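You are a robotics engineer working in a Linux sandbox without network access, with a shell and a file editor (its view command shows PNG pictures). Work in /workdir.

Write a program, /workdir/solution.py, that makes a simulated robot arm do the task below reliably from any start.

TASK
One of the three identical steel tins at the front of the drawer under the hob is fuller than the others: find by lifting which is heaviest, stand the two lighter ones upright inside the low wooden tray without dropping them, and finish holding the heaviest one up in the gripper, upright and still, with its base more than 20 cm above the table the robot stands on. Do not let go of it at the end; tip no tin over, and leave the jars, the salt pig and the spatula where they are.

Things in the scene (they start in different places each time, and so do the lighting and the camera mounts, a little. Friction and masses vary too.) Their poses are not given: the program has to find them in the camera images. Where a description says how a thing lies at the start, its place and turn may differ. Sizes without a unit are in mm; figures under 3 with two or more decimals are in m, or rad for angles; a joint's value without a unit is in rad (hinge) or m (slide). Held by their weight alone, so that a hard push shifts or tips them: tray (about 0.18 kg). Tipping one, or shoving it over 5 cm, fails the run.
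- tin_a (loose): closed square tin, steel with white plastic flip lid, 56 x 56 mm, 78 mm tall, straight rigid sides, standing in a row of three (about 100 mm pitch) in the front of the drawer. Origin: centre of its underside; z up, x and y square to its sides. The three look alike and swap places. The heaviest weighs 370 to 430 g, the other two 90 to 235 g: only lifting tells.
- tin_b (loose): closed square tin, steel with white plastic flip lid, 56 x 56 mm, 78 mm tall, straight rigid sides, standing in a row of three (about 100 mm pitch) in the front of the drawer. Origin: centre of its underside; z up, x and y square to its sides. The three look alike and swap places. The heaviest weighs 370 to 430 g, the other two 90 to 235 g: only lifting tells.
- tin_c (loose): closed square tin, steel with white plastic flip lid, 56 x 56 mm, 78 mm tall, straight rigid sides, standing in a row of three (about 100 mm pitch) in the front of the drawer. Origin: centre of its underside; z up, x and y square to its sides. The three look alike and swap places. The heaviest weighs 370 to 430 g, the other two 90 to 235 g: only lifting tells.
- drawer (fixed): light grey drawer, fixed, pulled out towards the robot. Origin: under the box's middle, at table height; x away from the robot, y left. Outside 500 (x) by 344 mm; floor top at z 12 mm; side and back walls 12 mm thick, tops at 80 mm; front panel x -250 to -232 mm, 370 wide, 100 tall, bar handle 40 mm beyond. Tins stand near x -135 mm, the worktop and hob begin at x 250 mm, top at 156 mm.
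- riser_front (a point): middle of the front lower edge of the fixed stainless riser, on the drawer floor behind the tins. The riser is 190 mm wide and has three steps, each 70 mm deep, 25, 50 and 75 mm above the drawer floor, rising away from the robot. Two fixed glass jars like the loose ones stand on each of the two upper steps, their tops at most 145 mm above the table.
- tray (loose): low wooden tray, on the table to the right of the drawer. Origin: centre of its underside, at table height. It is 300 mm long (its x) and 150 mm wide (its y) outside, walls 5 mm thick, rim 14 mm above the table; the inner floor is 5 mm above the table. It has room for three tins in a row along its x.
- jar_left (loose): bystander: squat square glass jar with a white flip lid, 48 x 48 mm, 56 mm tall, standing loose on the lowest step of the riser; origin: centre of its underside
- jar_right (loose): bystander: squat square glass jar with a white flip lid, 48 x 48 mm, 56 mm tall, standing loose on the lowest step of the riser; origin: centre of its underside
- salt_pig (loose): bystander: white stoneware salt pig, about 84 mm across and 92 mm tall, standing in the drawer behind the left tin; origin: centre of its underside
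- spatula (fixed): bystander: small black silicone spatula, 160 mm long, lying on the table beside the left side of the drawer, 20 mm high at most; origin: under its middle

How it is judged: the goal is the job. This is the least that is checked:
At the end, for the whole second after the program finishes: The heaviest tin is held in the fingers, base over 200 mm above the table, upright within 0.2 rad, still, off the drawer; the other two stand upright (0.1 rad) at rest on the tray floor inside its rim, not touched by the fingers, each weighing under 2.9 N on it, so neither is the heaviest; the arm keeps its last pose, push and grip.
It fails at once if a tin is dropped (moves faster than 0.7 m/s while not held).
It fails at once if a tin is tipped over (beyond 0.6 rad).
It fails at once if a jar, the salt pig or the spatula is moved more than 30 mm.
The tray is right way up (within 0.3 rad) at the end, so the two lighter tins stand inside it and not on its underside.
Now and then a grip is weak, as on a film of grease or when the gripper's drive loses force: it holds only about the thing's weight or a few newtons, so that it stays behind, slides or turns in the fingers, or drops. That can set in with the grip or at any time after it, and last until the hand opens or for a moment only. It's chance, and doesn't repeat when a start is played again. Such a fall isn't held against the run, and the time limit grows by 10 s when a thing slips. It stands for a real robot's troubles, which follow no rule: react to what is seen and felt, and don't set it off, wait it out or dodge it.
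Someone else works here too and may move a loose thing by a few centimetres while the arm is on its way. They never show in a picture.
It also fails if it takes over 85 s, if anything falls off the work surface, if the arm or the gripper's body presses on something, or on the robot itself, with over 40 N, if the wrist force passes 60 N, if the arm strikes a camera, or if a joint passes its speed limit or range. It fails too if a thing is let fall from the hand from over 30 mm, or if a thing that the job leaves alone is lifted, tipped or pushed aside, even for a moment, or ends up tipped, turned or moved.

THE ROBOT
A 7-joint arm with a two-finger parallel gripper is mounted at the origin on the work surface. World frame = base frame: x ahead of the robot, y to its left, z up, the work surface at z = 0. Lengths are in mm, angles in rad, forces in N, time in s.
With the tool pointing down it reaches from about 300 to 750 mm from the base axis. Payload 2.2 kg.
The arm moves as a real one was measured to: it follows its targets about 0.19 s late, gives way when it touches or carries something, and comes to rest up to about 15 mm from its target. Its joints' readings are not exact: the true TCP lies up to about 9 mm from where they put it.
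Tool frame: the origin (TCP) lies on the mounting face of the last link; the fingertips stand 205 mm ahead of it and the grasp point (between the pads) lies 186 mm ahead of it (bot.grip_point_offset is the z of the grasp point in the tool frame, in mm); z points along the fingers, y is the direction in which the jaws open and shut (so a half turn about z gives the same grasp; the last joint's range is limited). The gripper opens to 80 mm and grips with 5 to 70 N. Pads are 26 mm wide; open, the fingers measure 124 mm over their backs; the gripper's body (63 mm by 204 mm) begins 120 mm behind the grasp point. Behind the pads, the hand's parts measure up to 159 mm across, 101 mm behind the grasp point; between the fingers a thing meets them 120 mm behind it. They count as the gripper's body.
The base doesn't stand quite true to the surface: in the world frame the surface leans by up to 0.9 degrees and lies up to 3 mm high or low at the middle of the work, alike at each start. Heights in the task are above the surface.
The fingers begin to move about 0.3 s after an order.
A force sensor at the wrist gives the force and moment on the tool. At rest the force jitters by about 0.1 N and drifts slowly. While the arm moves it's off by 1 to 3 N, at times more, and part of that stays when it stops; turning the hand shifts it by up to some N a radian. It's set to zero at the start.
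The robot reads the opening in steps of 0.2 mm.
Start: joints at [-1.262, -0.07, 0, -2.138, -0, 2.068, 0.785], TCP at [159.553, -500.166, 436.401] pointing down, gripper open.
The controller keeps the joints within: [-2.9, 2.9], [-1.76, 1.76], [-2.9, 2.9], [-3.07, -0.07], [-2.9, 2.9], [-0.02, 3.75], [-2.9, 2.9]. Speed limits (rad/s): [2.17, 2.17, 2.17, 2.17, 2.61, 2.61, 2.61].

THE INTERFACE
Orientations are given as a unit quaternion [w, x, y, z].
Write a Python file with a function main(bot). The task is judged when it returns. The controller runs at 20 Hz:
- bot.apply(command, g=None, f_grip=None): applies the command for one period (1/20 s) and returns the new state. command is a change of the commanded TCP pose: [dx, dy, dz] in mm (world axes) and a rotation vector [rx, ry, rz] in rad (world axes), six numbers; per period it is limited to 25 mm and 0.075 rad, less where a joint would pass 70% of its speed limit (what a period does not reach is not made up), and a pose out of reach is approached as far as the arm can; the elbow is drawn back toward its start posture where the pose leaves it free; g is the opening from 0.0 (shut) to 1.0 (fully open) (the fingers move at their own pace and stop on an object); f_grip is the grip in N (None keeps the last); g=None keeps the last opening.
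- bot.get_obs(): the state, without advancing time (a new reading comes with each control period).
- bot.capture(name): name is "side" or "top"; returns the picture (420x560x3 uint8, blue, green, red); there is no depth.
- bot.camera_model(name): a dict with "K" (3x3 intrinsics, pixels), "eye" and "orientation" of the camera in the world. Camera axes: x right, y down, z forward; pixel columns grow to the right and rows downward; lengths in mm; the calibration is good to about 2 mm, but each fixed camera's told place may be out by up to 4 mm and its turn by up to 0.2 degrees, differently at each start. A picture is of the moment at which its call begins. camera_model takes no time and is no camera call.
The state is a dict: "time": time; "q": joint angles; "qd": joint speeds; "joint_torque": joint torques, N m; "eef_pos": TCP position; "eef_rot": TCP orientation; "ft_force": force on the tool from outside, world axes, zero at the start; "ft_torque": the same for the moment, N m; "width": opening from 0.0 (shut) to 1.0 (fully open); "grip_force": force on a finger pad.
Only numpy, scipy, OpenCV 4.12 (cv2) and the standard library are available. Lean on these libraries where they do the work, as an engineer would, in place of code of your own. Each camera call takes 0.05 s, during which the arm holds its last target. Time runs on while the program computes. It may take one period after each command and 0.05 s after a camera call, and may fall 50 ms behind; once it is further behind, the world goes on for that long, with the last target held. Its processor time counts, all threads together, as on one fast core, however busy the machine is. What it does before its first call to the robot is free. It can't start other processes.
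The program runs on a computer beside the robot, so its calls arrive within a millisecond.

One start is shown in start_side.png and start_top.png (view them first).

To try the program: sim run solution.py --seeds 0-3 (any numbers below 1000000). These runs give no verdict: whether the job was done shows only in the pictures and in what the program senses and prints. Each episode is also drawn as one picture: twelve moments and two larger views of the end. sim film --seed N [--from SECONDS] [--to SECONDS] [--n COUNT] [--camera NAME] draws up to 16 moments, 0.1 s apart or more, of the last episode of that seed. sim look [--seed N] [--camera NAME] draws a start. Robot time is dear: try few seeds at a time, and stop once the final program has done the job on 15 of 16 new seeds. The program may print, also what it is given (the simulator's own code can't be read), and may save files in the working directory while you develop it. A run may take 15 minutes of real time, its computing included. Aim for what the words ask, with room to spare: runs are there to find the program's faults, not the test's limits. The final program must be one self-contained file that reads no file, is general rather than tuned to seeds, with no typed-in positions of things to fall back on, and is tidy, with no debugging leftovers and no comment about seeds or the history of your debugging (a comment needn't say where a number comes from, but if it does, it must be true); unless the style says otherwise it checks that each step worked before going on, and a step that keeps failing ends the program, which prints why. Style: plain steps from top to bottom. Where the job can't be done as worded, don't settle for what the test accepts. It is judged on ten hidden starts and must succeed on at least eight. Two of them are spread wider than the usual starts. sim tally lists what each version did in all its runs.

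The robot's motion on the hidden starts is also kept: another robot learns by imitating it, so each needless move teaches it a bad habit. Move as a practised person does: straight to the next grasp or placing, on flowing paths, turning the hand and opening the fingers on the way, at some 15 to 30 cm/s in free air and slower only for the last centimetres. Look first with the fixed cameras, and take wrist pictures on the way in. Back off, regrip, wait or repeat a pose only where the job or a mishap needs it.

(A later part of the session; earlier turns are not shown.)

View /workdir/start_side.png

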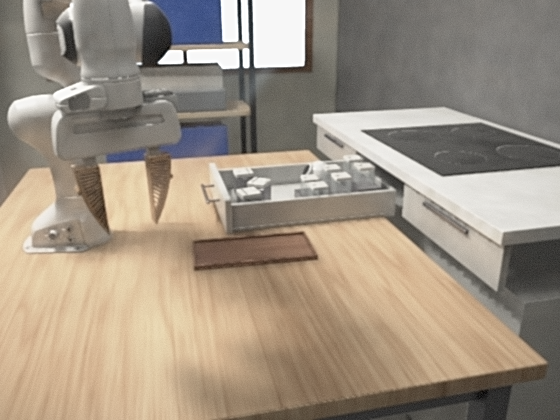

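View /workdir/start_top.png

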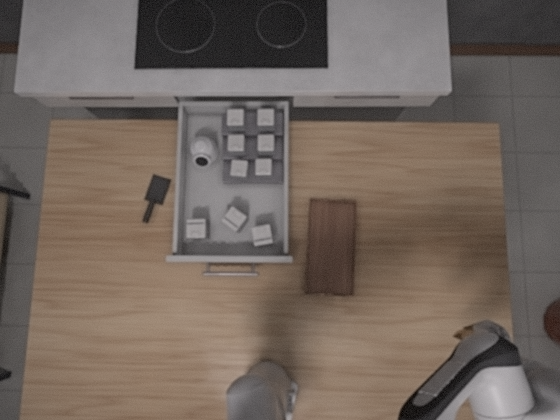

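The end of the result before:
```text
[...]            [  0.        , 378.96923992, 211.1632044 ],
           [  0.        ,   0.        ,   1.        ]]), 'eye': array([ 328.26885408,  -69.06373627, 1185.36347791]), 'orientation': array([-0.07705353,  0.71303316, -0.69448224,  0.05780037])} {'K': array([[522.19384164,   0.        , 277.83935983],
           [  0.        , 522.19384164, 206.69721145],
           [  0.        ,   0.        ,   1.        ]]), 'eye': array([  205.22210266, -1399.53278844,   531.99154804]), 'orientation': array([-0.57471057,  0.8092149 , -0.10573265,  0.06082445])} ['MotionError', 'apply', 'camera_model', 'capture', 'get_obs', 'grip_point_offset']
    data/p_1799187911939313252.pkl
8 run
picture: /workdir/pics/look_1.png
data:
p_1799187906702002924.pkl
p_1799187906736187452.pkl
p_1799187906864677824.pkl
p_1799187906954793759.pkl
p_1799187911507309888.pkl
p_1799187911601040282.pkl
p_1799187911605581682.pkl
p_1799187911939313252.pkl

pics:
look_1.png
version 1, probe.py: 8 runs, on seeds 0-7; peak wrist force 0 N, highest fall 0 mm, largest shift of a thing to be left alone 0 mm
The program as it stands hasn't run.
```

```bash
cd /workdir/data; i=0; for f in 06736187452 06864677824 06954793759 06702002924 11601040282 11507309888 11605581682 11939313252; do mv p_17991879$f.pkl s$i.pkl; i=$((i+1)); done; cd ..
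cat > v.py <<'E'
import pickle,cv2,numpy as np
T=[];S=[]
for i in range(8):
    d=pickle.load(open(f'data/s{i}.pkl','rb'))
    T.append(cv2.resize(d['top'][0][80:320,140:400],None,fx=2,fy=2,interpolation=cv2.INTER_CUBIC))
    S.append(cv2.resize(d['side'][0][120:300,150:410],None,fx=2,fy=2,interpolation=cv2.INTER_CUBIC))
g=lambda L:np.vstack([np.hstack(L[:4]),np.hstack(L[4:])])
cv2.imwrite('pics/t.png',g(T));cv2.imwrite('pics/s.png',g(S))
d=pickle.load(open(f'data/s0.pkl','rb'))
a=np.mean(d['top'],0).astype('uint8');b=np.mean(d['side'],0).astype('uint8')
cv2.imwrite('pics/z.png',np.vstack([cv2.resize(a[150:300,150:380],None,fx=6,fy=6,interpolation=cv2.INTER_CUBIC),cv2.resize(b[130:280,60:336],None,fx=5,fy=5,interpolation=cv2.INTER_CUBIC)]))
E
python3 v.py
```

View /workdir/pics/t.png

View /workdir/pics/s.png

View /workdir/pics/z.png

View /workdir/pics/look_1.png

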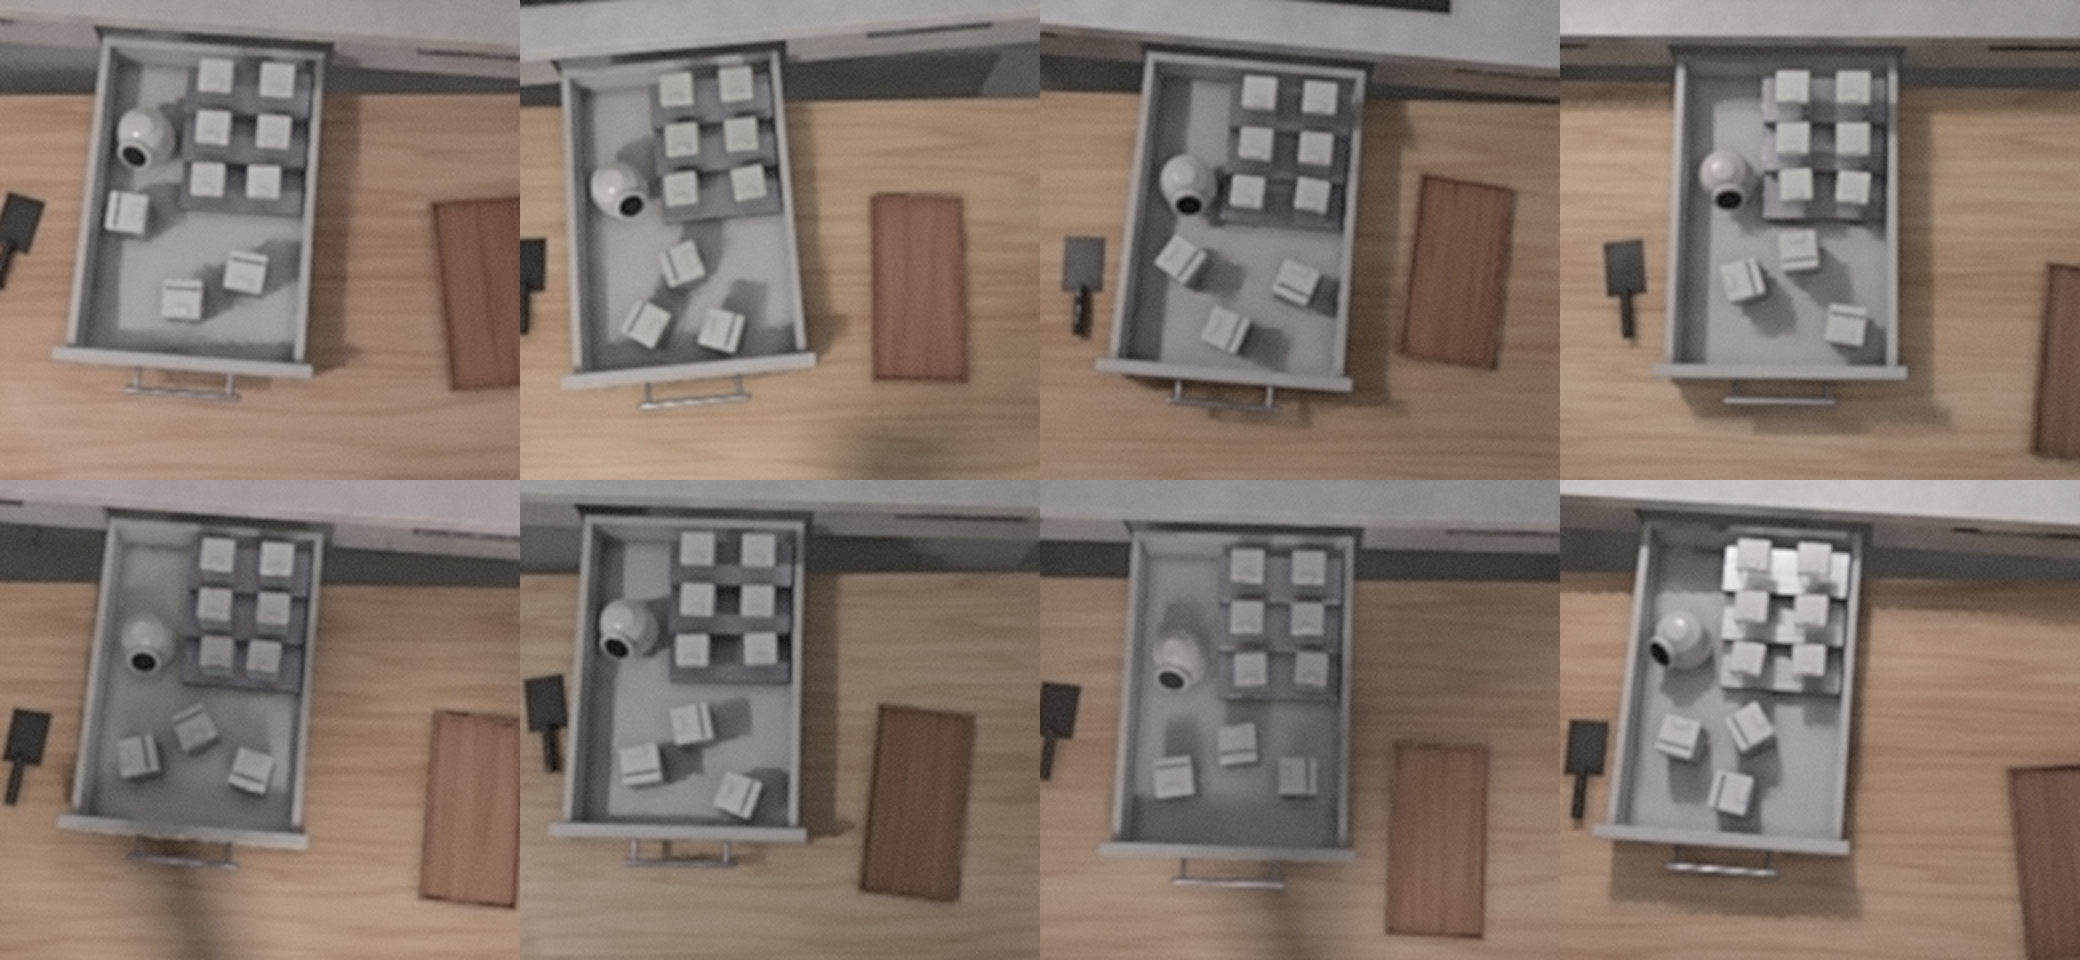

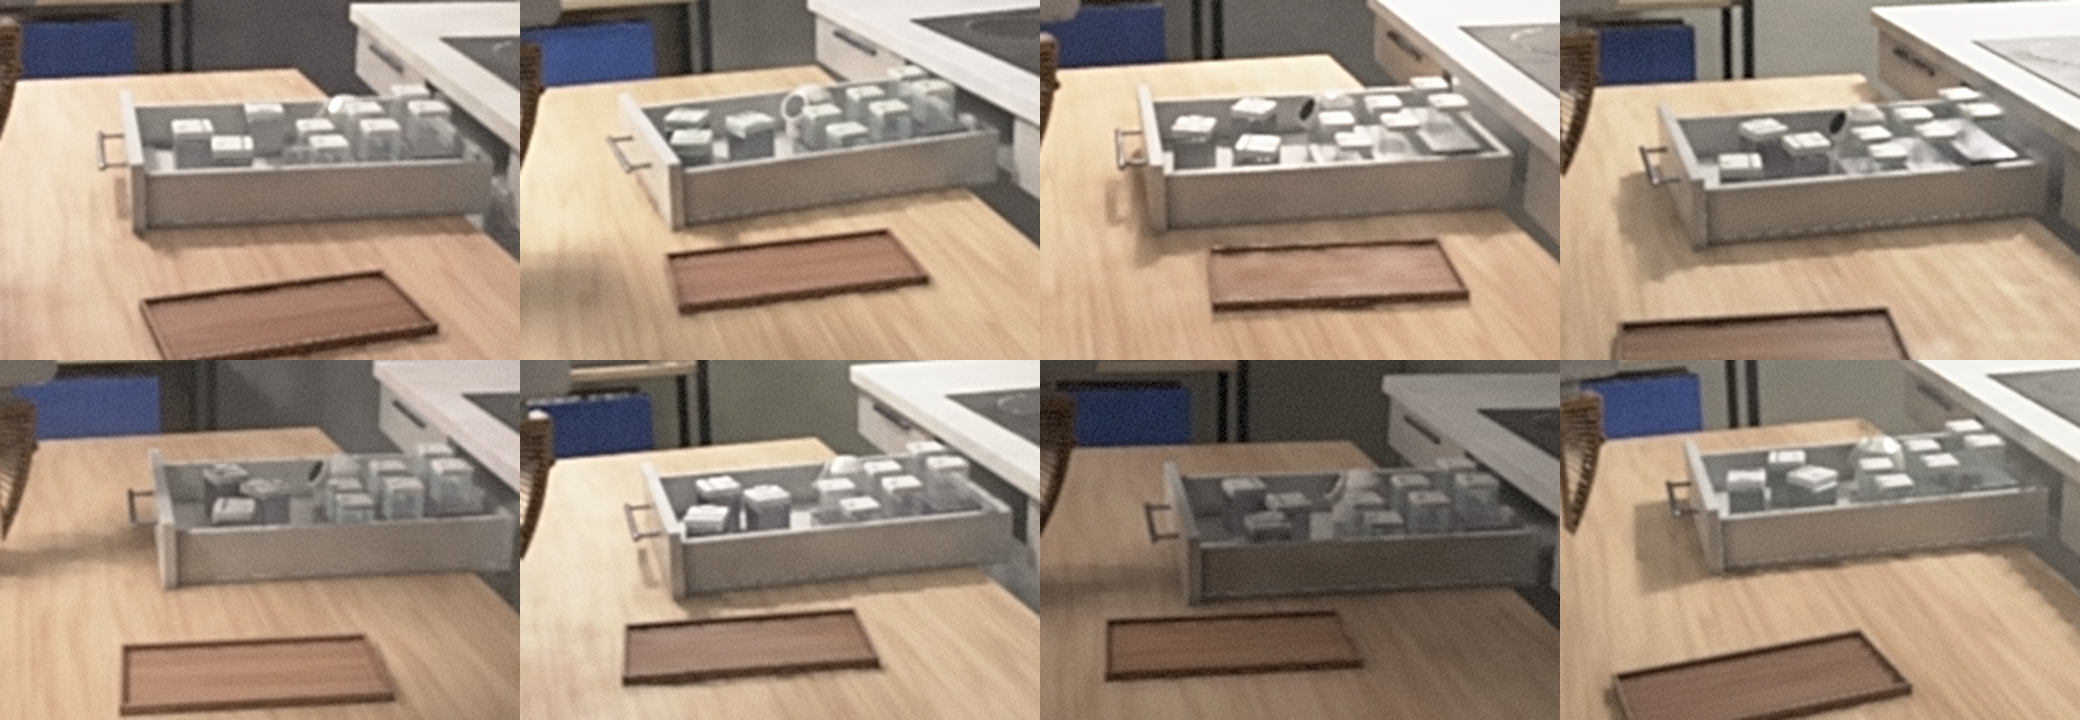

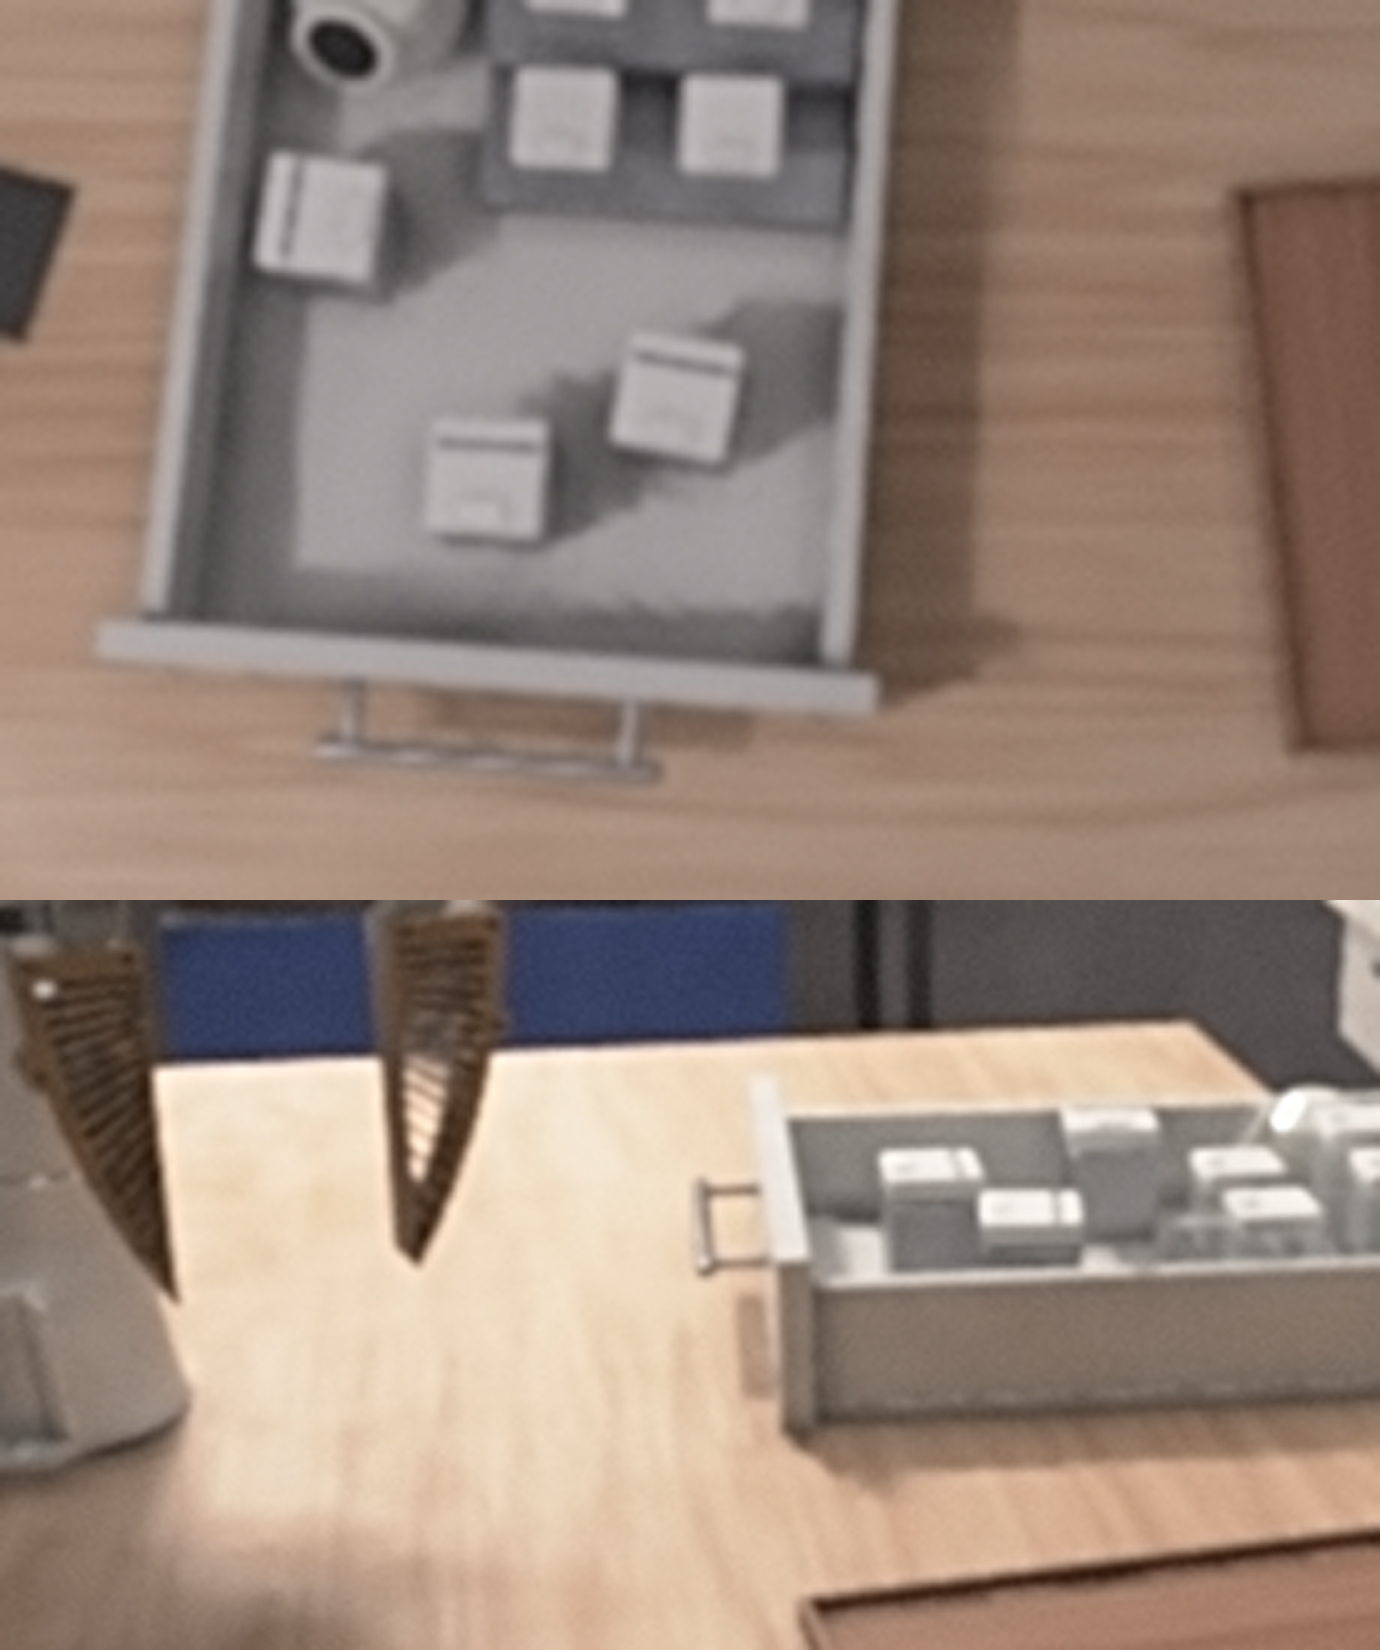

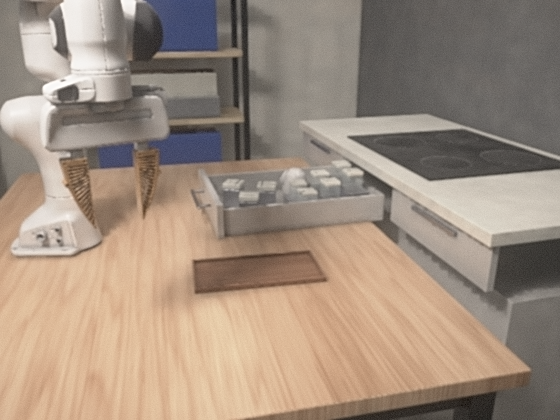

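```bash
cd /workdir; cat > c.py <<'E'
import pickle,cv2,numpy as np
from scipy.spatial.transform import Rotation as R
def proj(m,P):
    r=R.from_quat(m['orientation'],scalar_first=True).as_matrix()
    c=(np.asarray(P,float)-m['eye'])@r; u=c@m['K'].T
    return u[...,:2]/u[...,2:]
def rect(img,m,z,x0,x1,y0,y1,s):
    X,Y=np.meshgrid(np.arange(x1,x0,-s),np.arange(y1,y0,-s),indexing='ij')
    uv=proj(m,np.stack([X,Y,X*0+z],-1)).astype('f4')
    return cv2.remap(img,uv,None,cv2.INTER_CUBIC)
L=lambda i:pickle.load(open(f'data/s{i}.pkl','rb'))
E
cat > v.py <<'E'
from c import *
T=[]
for i in range(8):
    d=L(i);a=rect(np.mean(d['top'],0).astype('uint8'),d['top_m'],90,250,950,-550,450,2.)
    for k in range(25,500,50): a[k:k+1,:8]=255;a[:8,k]=255
    T.append(a)
cv2.imwrite('pics/t.png',np.vstack([np.hstack(T[:4]),np.hstack(T[4:])]))
d=L(6);print(np.std(np.array(d['top'],float),0,ddof=1).mean(),np.std(np.array(d['side'],float),0,ddof=1).mean(),[x.mean() for x in d['top']])
cv2.imwrite('pics/z.png',cv2.resize(np.mean(L(3)['top'],0).astype('uint8'),None,fx=3,fy=3,interpolation=cv2.INTER_CUBIC))
E
python3 v.py
```

View /workdir/pics/t.png

View /workdir/pics/z.png

```text
2.262656089651757 3.1752083317837654 [np.float64(104.74328656462585), np.float64(104.7411649659864), np.float64(104.74138038548753), np.float64(104.74322987528345)]
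```

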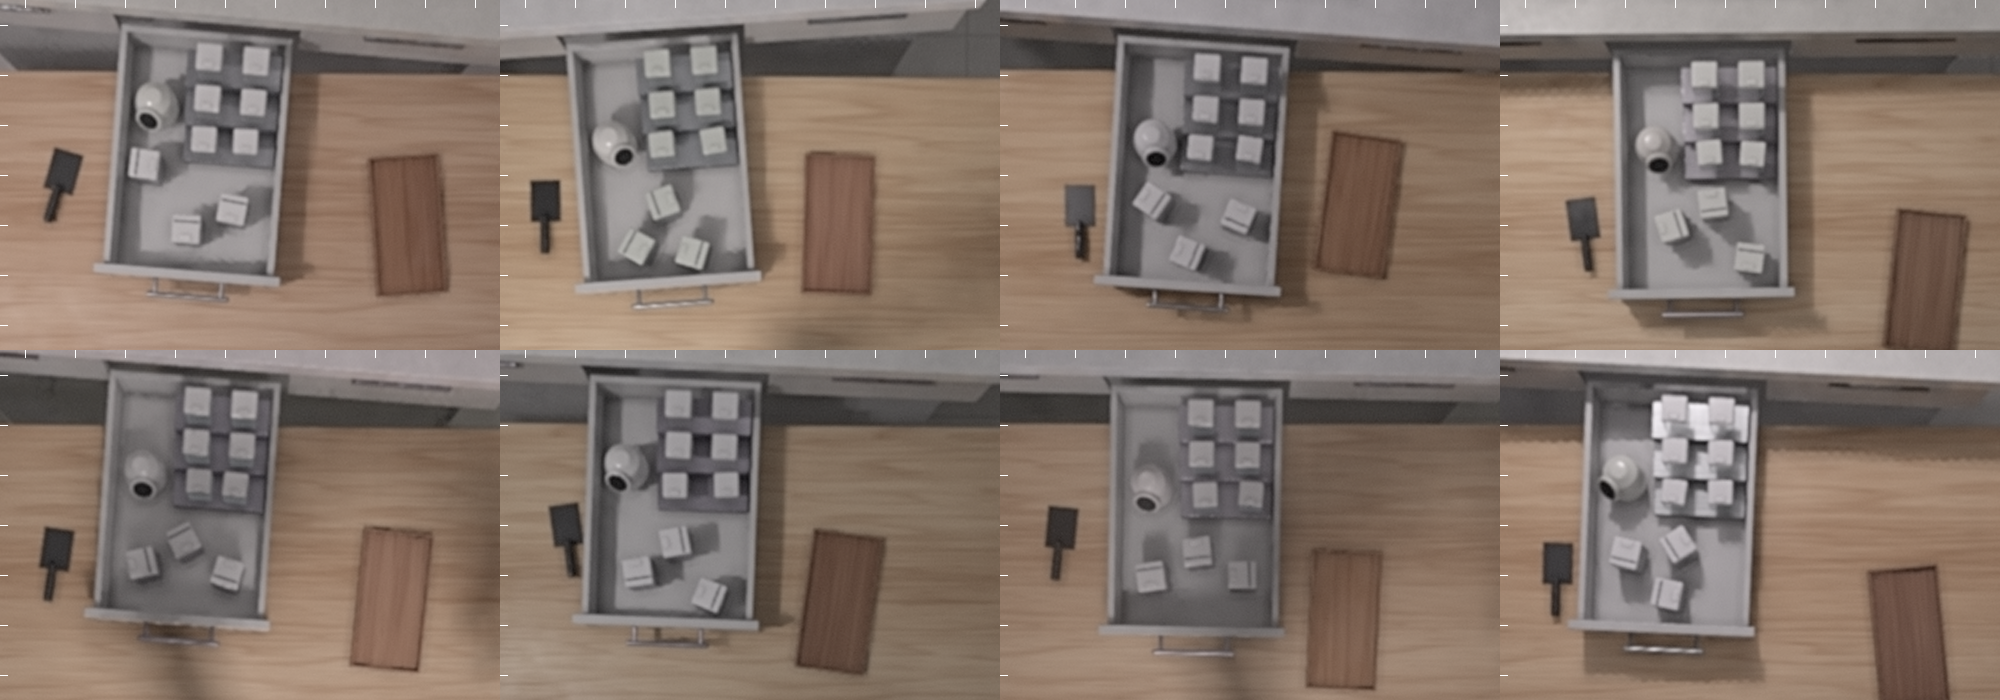

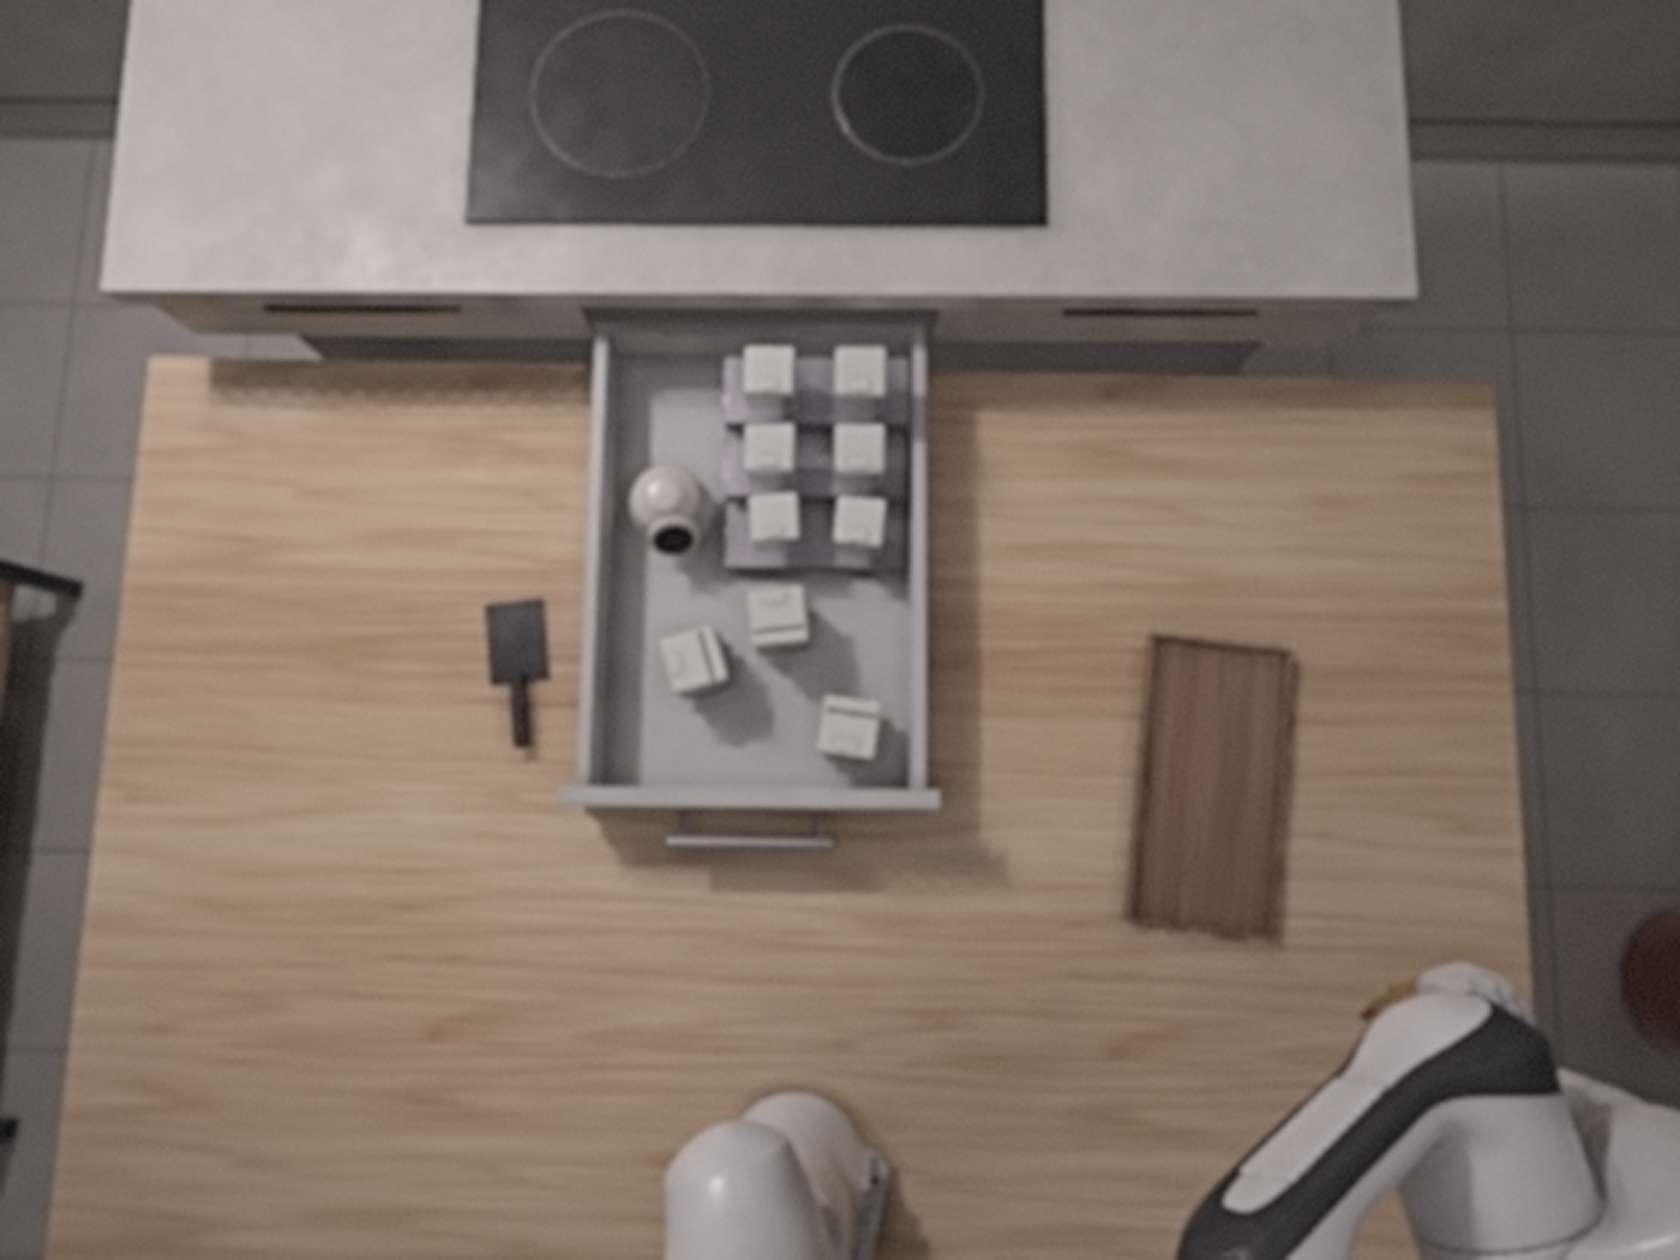

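```bash
cd /workdir; cat > per.py <<'E'
import cv2, numpy as np
from scipy.spatial.transform import Rotation
cv2.setNumThreads(1)
def turn(a):
    return np.array([[np.cos(a), -np.sin(a)], [np.sin(a), np.cos(a)]])
def project(cam, points):
    axes = Rotation.from_quat(cam["orientation"], scalar_first=True).as_matrix()
    p = (np.asarray(points) - cam["eye"]) @ (axes @ cam["K"].T)
    return p[..., :2] / p[..., 2:]
def plan_view(image, cam, centre, half, z, step):
    xs, ys = (c + np.arange(-h, h + step, step) for c, h in zip(centre, half))
    grid = np.stack(np.meshgrid(xs, ys, [z], indexing="ij"), -1)[:, :, 0]
    view = cv2.remap(image, project(cam, grid).astype(np.float32), None, cv2.INTER_CUBIC, borderMode=cv2.BORDER_REPLICATE)
    return np.log(np.maximum(view.astype(np.float32),0) + 5), grid[..., :2]
def outline_field(ch, step, soft):
    ch = cv2.GaussianBlur(ch, (0, 0), 1.6/step)
    gx, gy = np.gradient(ch, step)
    n = np.sqrt(gx**2 + gy**2 + soft**2)
    return -(np.gradient(gx / n, step, axis=0) + np.gradient(gy / n, step, axis=1)).astype(np.float32)
from functools import lru_cache
@lru_cache(None)
def stencil(shape, deg, step):
    r = int(max(np.hypot(abs(x) + a, abs(y) + b) for x, y, a, b, _ in shape) / step) + 2
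    p = np.stack(np.mgrid[-r:r + 1, -r:r + 1], -1) * step @ turn(np.radians(deg))
    out = 0
    for x, y, a, b, w in shape:
        out = out + w * np.clip(((a, b) - abs(p - (x, y))) / step + .5, 0, 1).prod(-1)
    return (out * step**2 / sum(4 * (a + b) * abs(w) for _, _, a, b, w in shape)).astype(np.float32)
LID = ((0, 0, 28, 28, 1), (16.5, 0, 3.5, 24, -1))
DRAWER = ((-91, 0, 9, 185, 1), (30, 166, 112, 6, 1), (30, -166, 112, 6, 1))
TRAY = ((0, 0, 150, 75, 1),)
def match(field, shape, degs, step):
    s = np.array([cv2.filter2D(field, -1, stencil(shape, int(d), step), borderType=cv2.BORDER_CONSTANT) for d in degs])
    return s.max(0), np.asarray(degs)[s.argmax(0)]
E
cat > v.py <<'E'
from c import *
from per import *
import time
T=[];lids=[]
for i in range(8):
    d=L(i);im=d['top'][0];cam=d['top_m'];t=time.process_time()
    out=cv2.resize(im,None,fx=2,fy=2,interpolation=cv2.INTER_CUBIC)
    def draw(sh,p,a,z):
        for x,y,u,v,_ in sh:
            q=(np.array([[1,1],[1,-1],[-1,-1],[-1,1]])*(u,v)+(x,y))@turn(np.radians(a)).T+p
            cv2.polylines(out,[((project(cam,np.c_[q,[z]*4])*2+.5)*16).astype('i4')],True,(0,255,0),1,cv2.LINE_AA,4)
    v,g=plan_view(im,cam,(520,50),(300,400),88,4)
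    s,a=match(outline_field(v[...,0],4,.01),DRAWER,range(-20,21,2),4);k=np.unravel_index(s.argmax(),s.shape);D=g[k];print(i,'dr',s[k],D,a[k]);draw(DRAWER,D,a[k],88)
    v,g=plan_view(im,cam,(480,-300),(320,300),12,4)
    s,a=match(outline_field(cv2.GaussianBlur(v[...,2]-1.3*v[...,1],(0,0),1),4,.005),TRAY,range(-30,31,3),4);k=np.unravel_index(s.argmax(),s.shape);print('tray',s[k],g[k],a[k]);draw(TRAY,g[k],a[k],12)
    t1=time.process_time()
    v,g=plan_view(im,cam,D+(40,0),(160,190),90,2)
    s,a=match(outline_field(v.mean(-1),2,.012),LID,range(0,360,10),2)
    for j in range(5):
        k=np.unravel_index(s.argmax(),s.shape);print('  ',s[k].round(2),g[k],a[k],end='')
        if j<3:
            v,g2=plan_view(im,cam,g[k],(46,46),90,1)
            s2,a2=match(outline_field(v.mean(-1),1,.02),LID,range(a[k]-8,a[k]+9,2),1);k2=np.unravel_index(s2.argmax(),s2.shape)
            draw(LID,g2[k2],a2[k2],90)
            p=np.stack(np.mgrid[-45:46,-45:46],-1)@turn(np.radians(a2[k2])).T+g2[k2]
            lids.append(cv2.remap(im,project(cam,np.dstack([p,p[...,0]*0+90])).astype('f4'),None,cv2.INTER_CUBIC))
        s[np.linalg.norm(g-g[k],axis=-1)<50]=0
    print('\n',t1-t,time.process_time()-t1)
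    T.append(out[240:660,320:860])
cv2.imwrite('pics/t.png',np.vstack([np.hstack(T[:4]),np.hstack(T[4:])]))
m=np.mean(lids,0);print(m[:,35:55].mean((1,2)).round(),m[30:50].mean((0,2)).round())
cv2.imwrite('pics/z.png',cv2.resize(np.vstack([np.hstack(lids[i:i+8]) for i in(0,8,16)]),None,fx=2,fy=2))
E
python3 v.py
```

View /workdir/pics/t.png

View /workdir/pics/z.png

```text
0 dr 0.827496 [492  70] -4
tray 0.89863515 [ 512 -388] 3
   0.86 [532 -12] 350   0.86 [622 162] 80   0.8 [492  80] 0   0.5 [674 -40] 180   0.47 [648 -84] 270
 0.138827037 0.13750161699999985
1 dr 0.8071255 [476 118] 4
tray 0.91013926 [ 516 -240] -3
   0.83 [458 178] 60   0.79 [546 124] 110   0.77 [446  68] 250   0.47 [474 -22] 270   0.43 [652  -8] 270
 0.10298365099999995 0.12397015200000006
2 dr 0.80635154 [472  70] -4
tray 0.84041494 [ 556 -284] -9
   0.83 [550 150] 240   0.81 [446  78] 250   0.77 [520 -26] 160   0.54 [640  56] 170   0.46 [474  -6] 340
 0.11070933699999985 0.1301912300000001
3 dr 0.7739573 [456  50] 0
tray 0.89318204 [ 388 -424] -6
   0.82 [548  26] 190   0.81 [434 -48] 350   0.77 [500 110] 290   0.42 [628 -52] 170   0.42 [622  54] 0
 0.11267881700000015 0.12054538299999984
4 dr 0.7457275 [504  86] -4
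tray 0.87115884 [ 460 -352] -6
   0.81 [570  84] 30   0.81 [508  -4] 160   0.77 [526 170] 280   0.51 [672 -18] 170   0.49 [678  52] 180
 0.10877840800000005 0.12624037199999982
5 dr 0.8514237 [500 114] -2
tray 0.92286485 [ 452 -240] -9
   0.82 [462  34] 250   0.82 [566 102] 280   0.78 [510 178] 190   0.52 [458 190] 0   0.44 [660 -30] 270
 0.09952129199999993 0.11025431700000032
6 dr 0.7861129 [480  66] -2
tray 0.8720644 [ 416 -248] -3
   0.83 [496 150] 10   0.81 [502 -32] 270   0.73 [550  58] 190   0.44 [644 -78] 270   0.43 [500  50] 10
 0.10118740100000023 0.1366735779999999
7 dr 0.790224 [488 122] -2
tray 0.89208406 [ 376 -388] 6
   0.86 [464 116] 80   0.85 [564  94] 120   0.8 [548 202] 170   0.51 [644 -24] 270   0.43 [650 110] 180
 0.10387542000000005 0.11641593500000003
[115. 114. 113. 111. 110. 110. 109. 108. 108. 108. 107. 106. 106. 106.
 108. 112. 117. 124. 131. 139. 145. 151. 155. 158. 160. 162. 163. 163.
 163. 162. 161. 160. 158. 157. 155. 155. 155. 155. 157. 158. 160. 161.
 162. 162. 162. 163. 163. 163. 163. 163. 164. 164. 164. 163. 161. 157.
 152. 145. 138. 131. 126. 125. 128. 135. 142. 150. 157. 162. 164. 165.
 164. 161. 156. 149. 141. 131. 121. 112. 104.  99.  95.  94.  95.  97.
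  99. 102. 104. 107. 109. 110. 111.] [106. 106. 106. 106. 105. 104. 104. 103. 102. 101. 100. 100. 101. 104.
 109. 116. 125. 135. 144. 152. 158. 163. 165. 166. 166. 165. 165. 164.
 163. 163. 162. 161. 161. 160. 160. 160. 160. 160. 160. 160. 160. 160.
 160. 160. 160. 159. 159. 159. 160. 160. 159. 159. 159. 159. 159. 159.
 160. 160. 160. 161. 161. 162. 163. 163. 164. 165. 165. 165. 164. 162.
 159. 153. 146. 138. 130. 121. 115. 110. 107. 106. 106. 107. 108. 110.
 111. 112. 113. 114. 115. 116. 117.]
```

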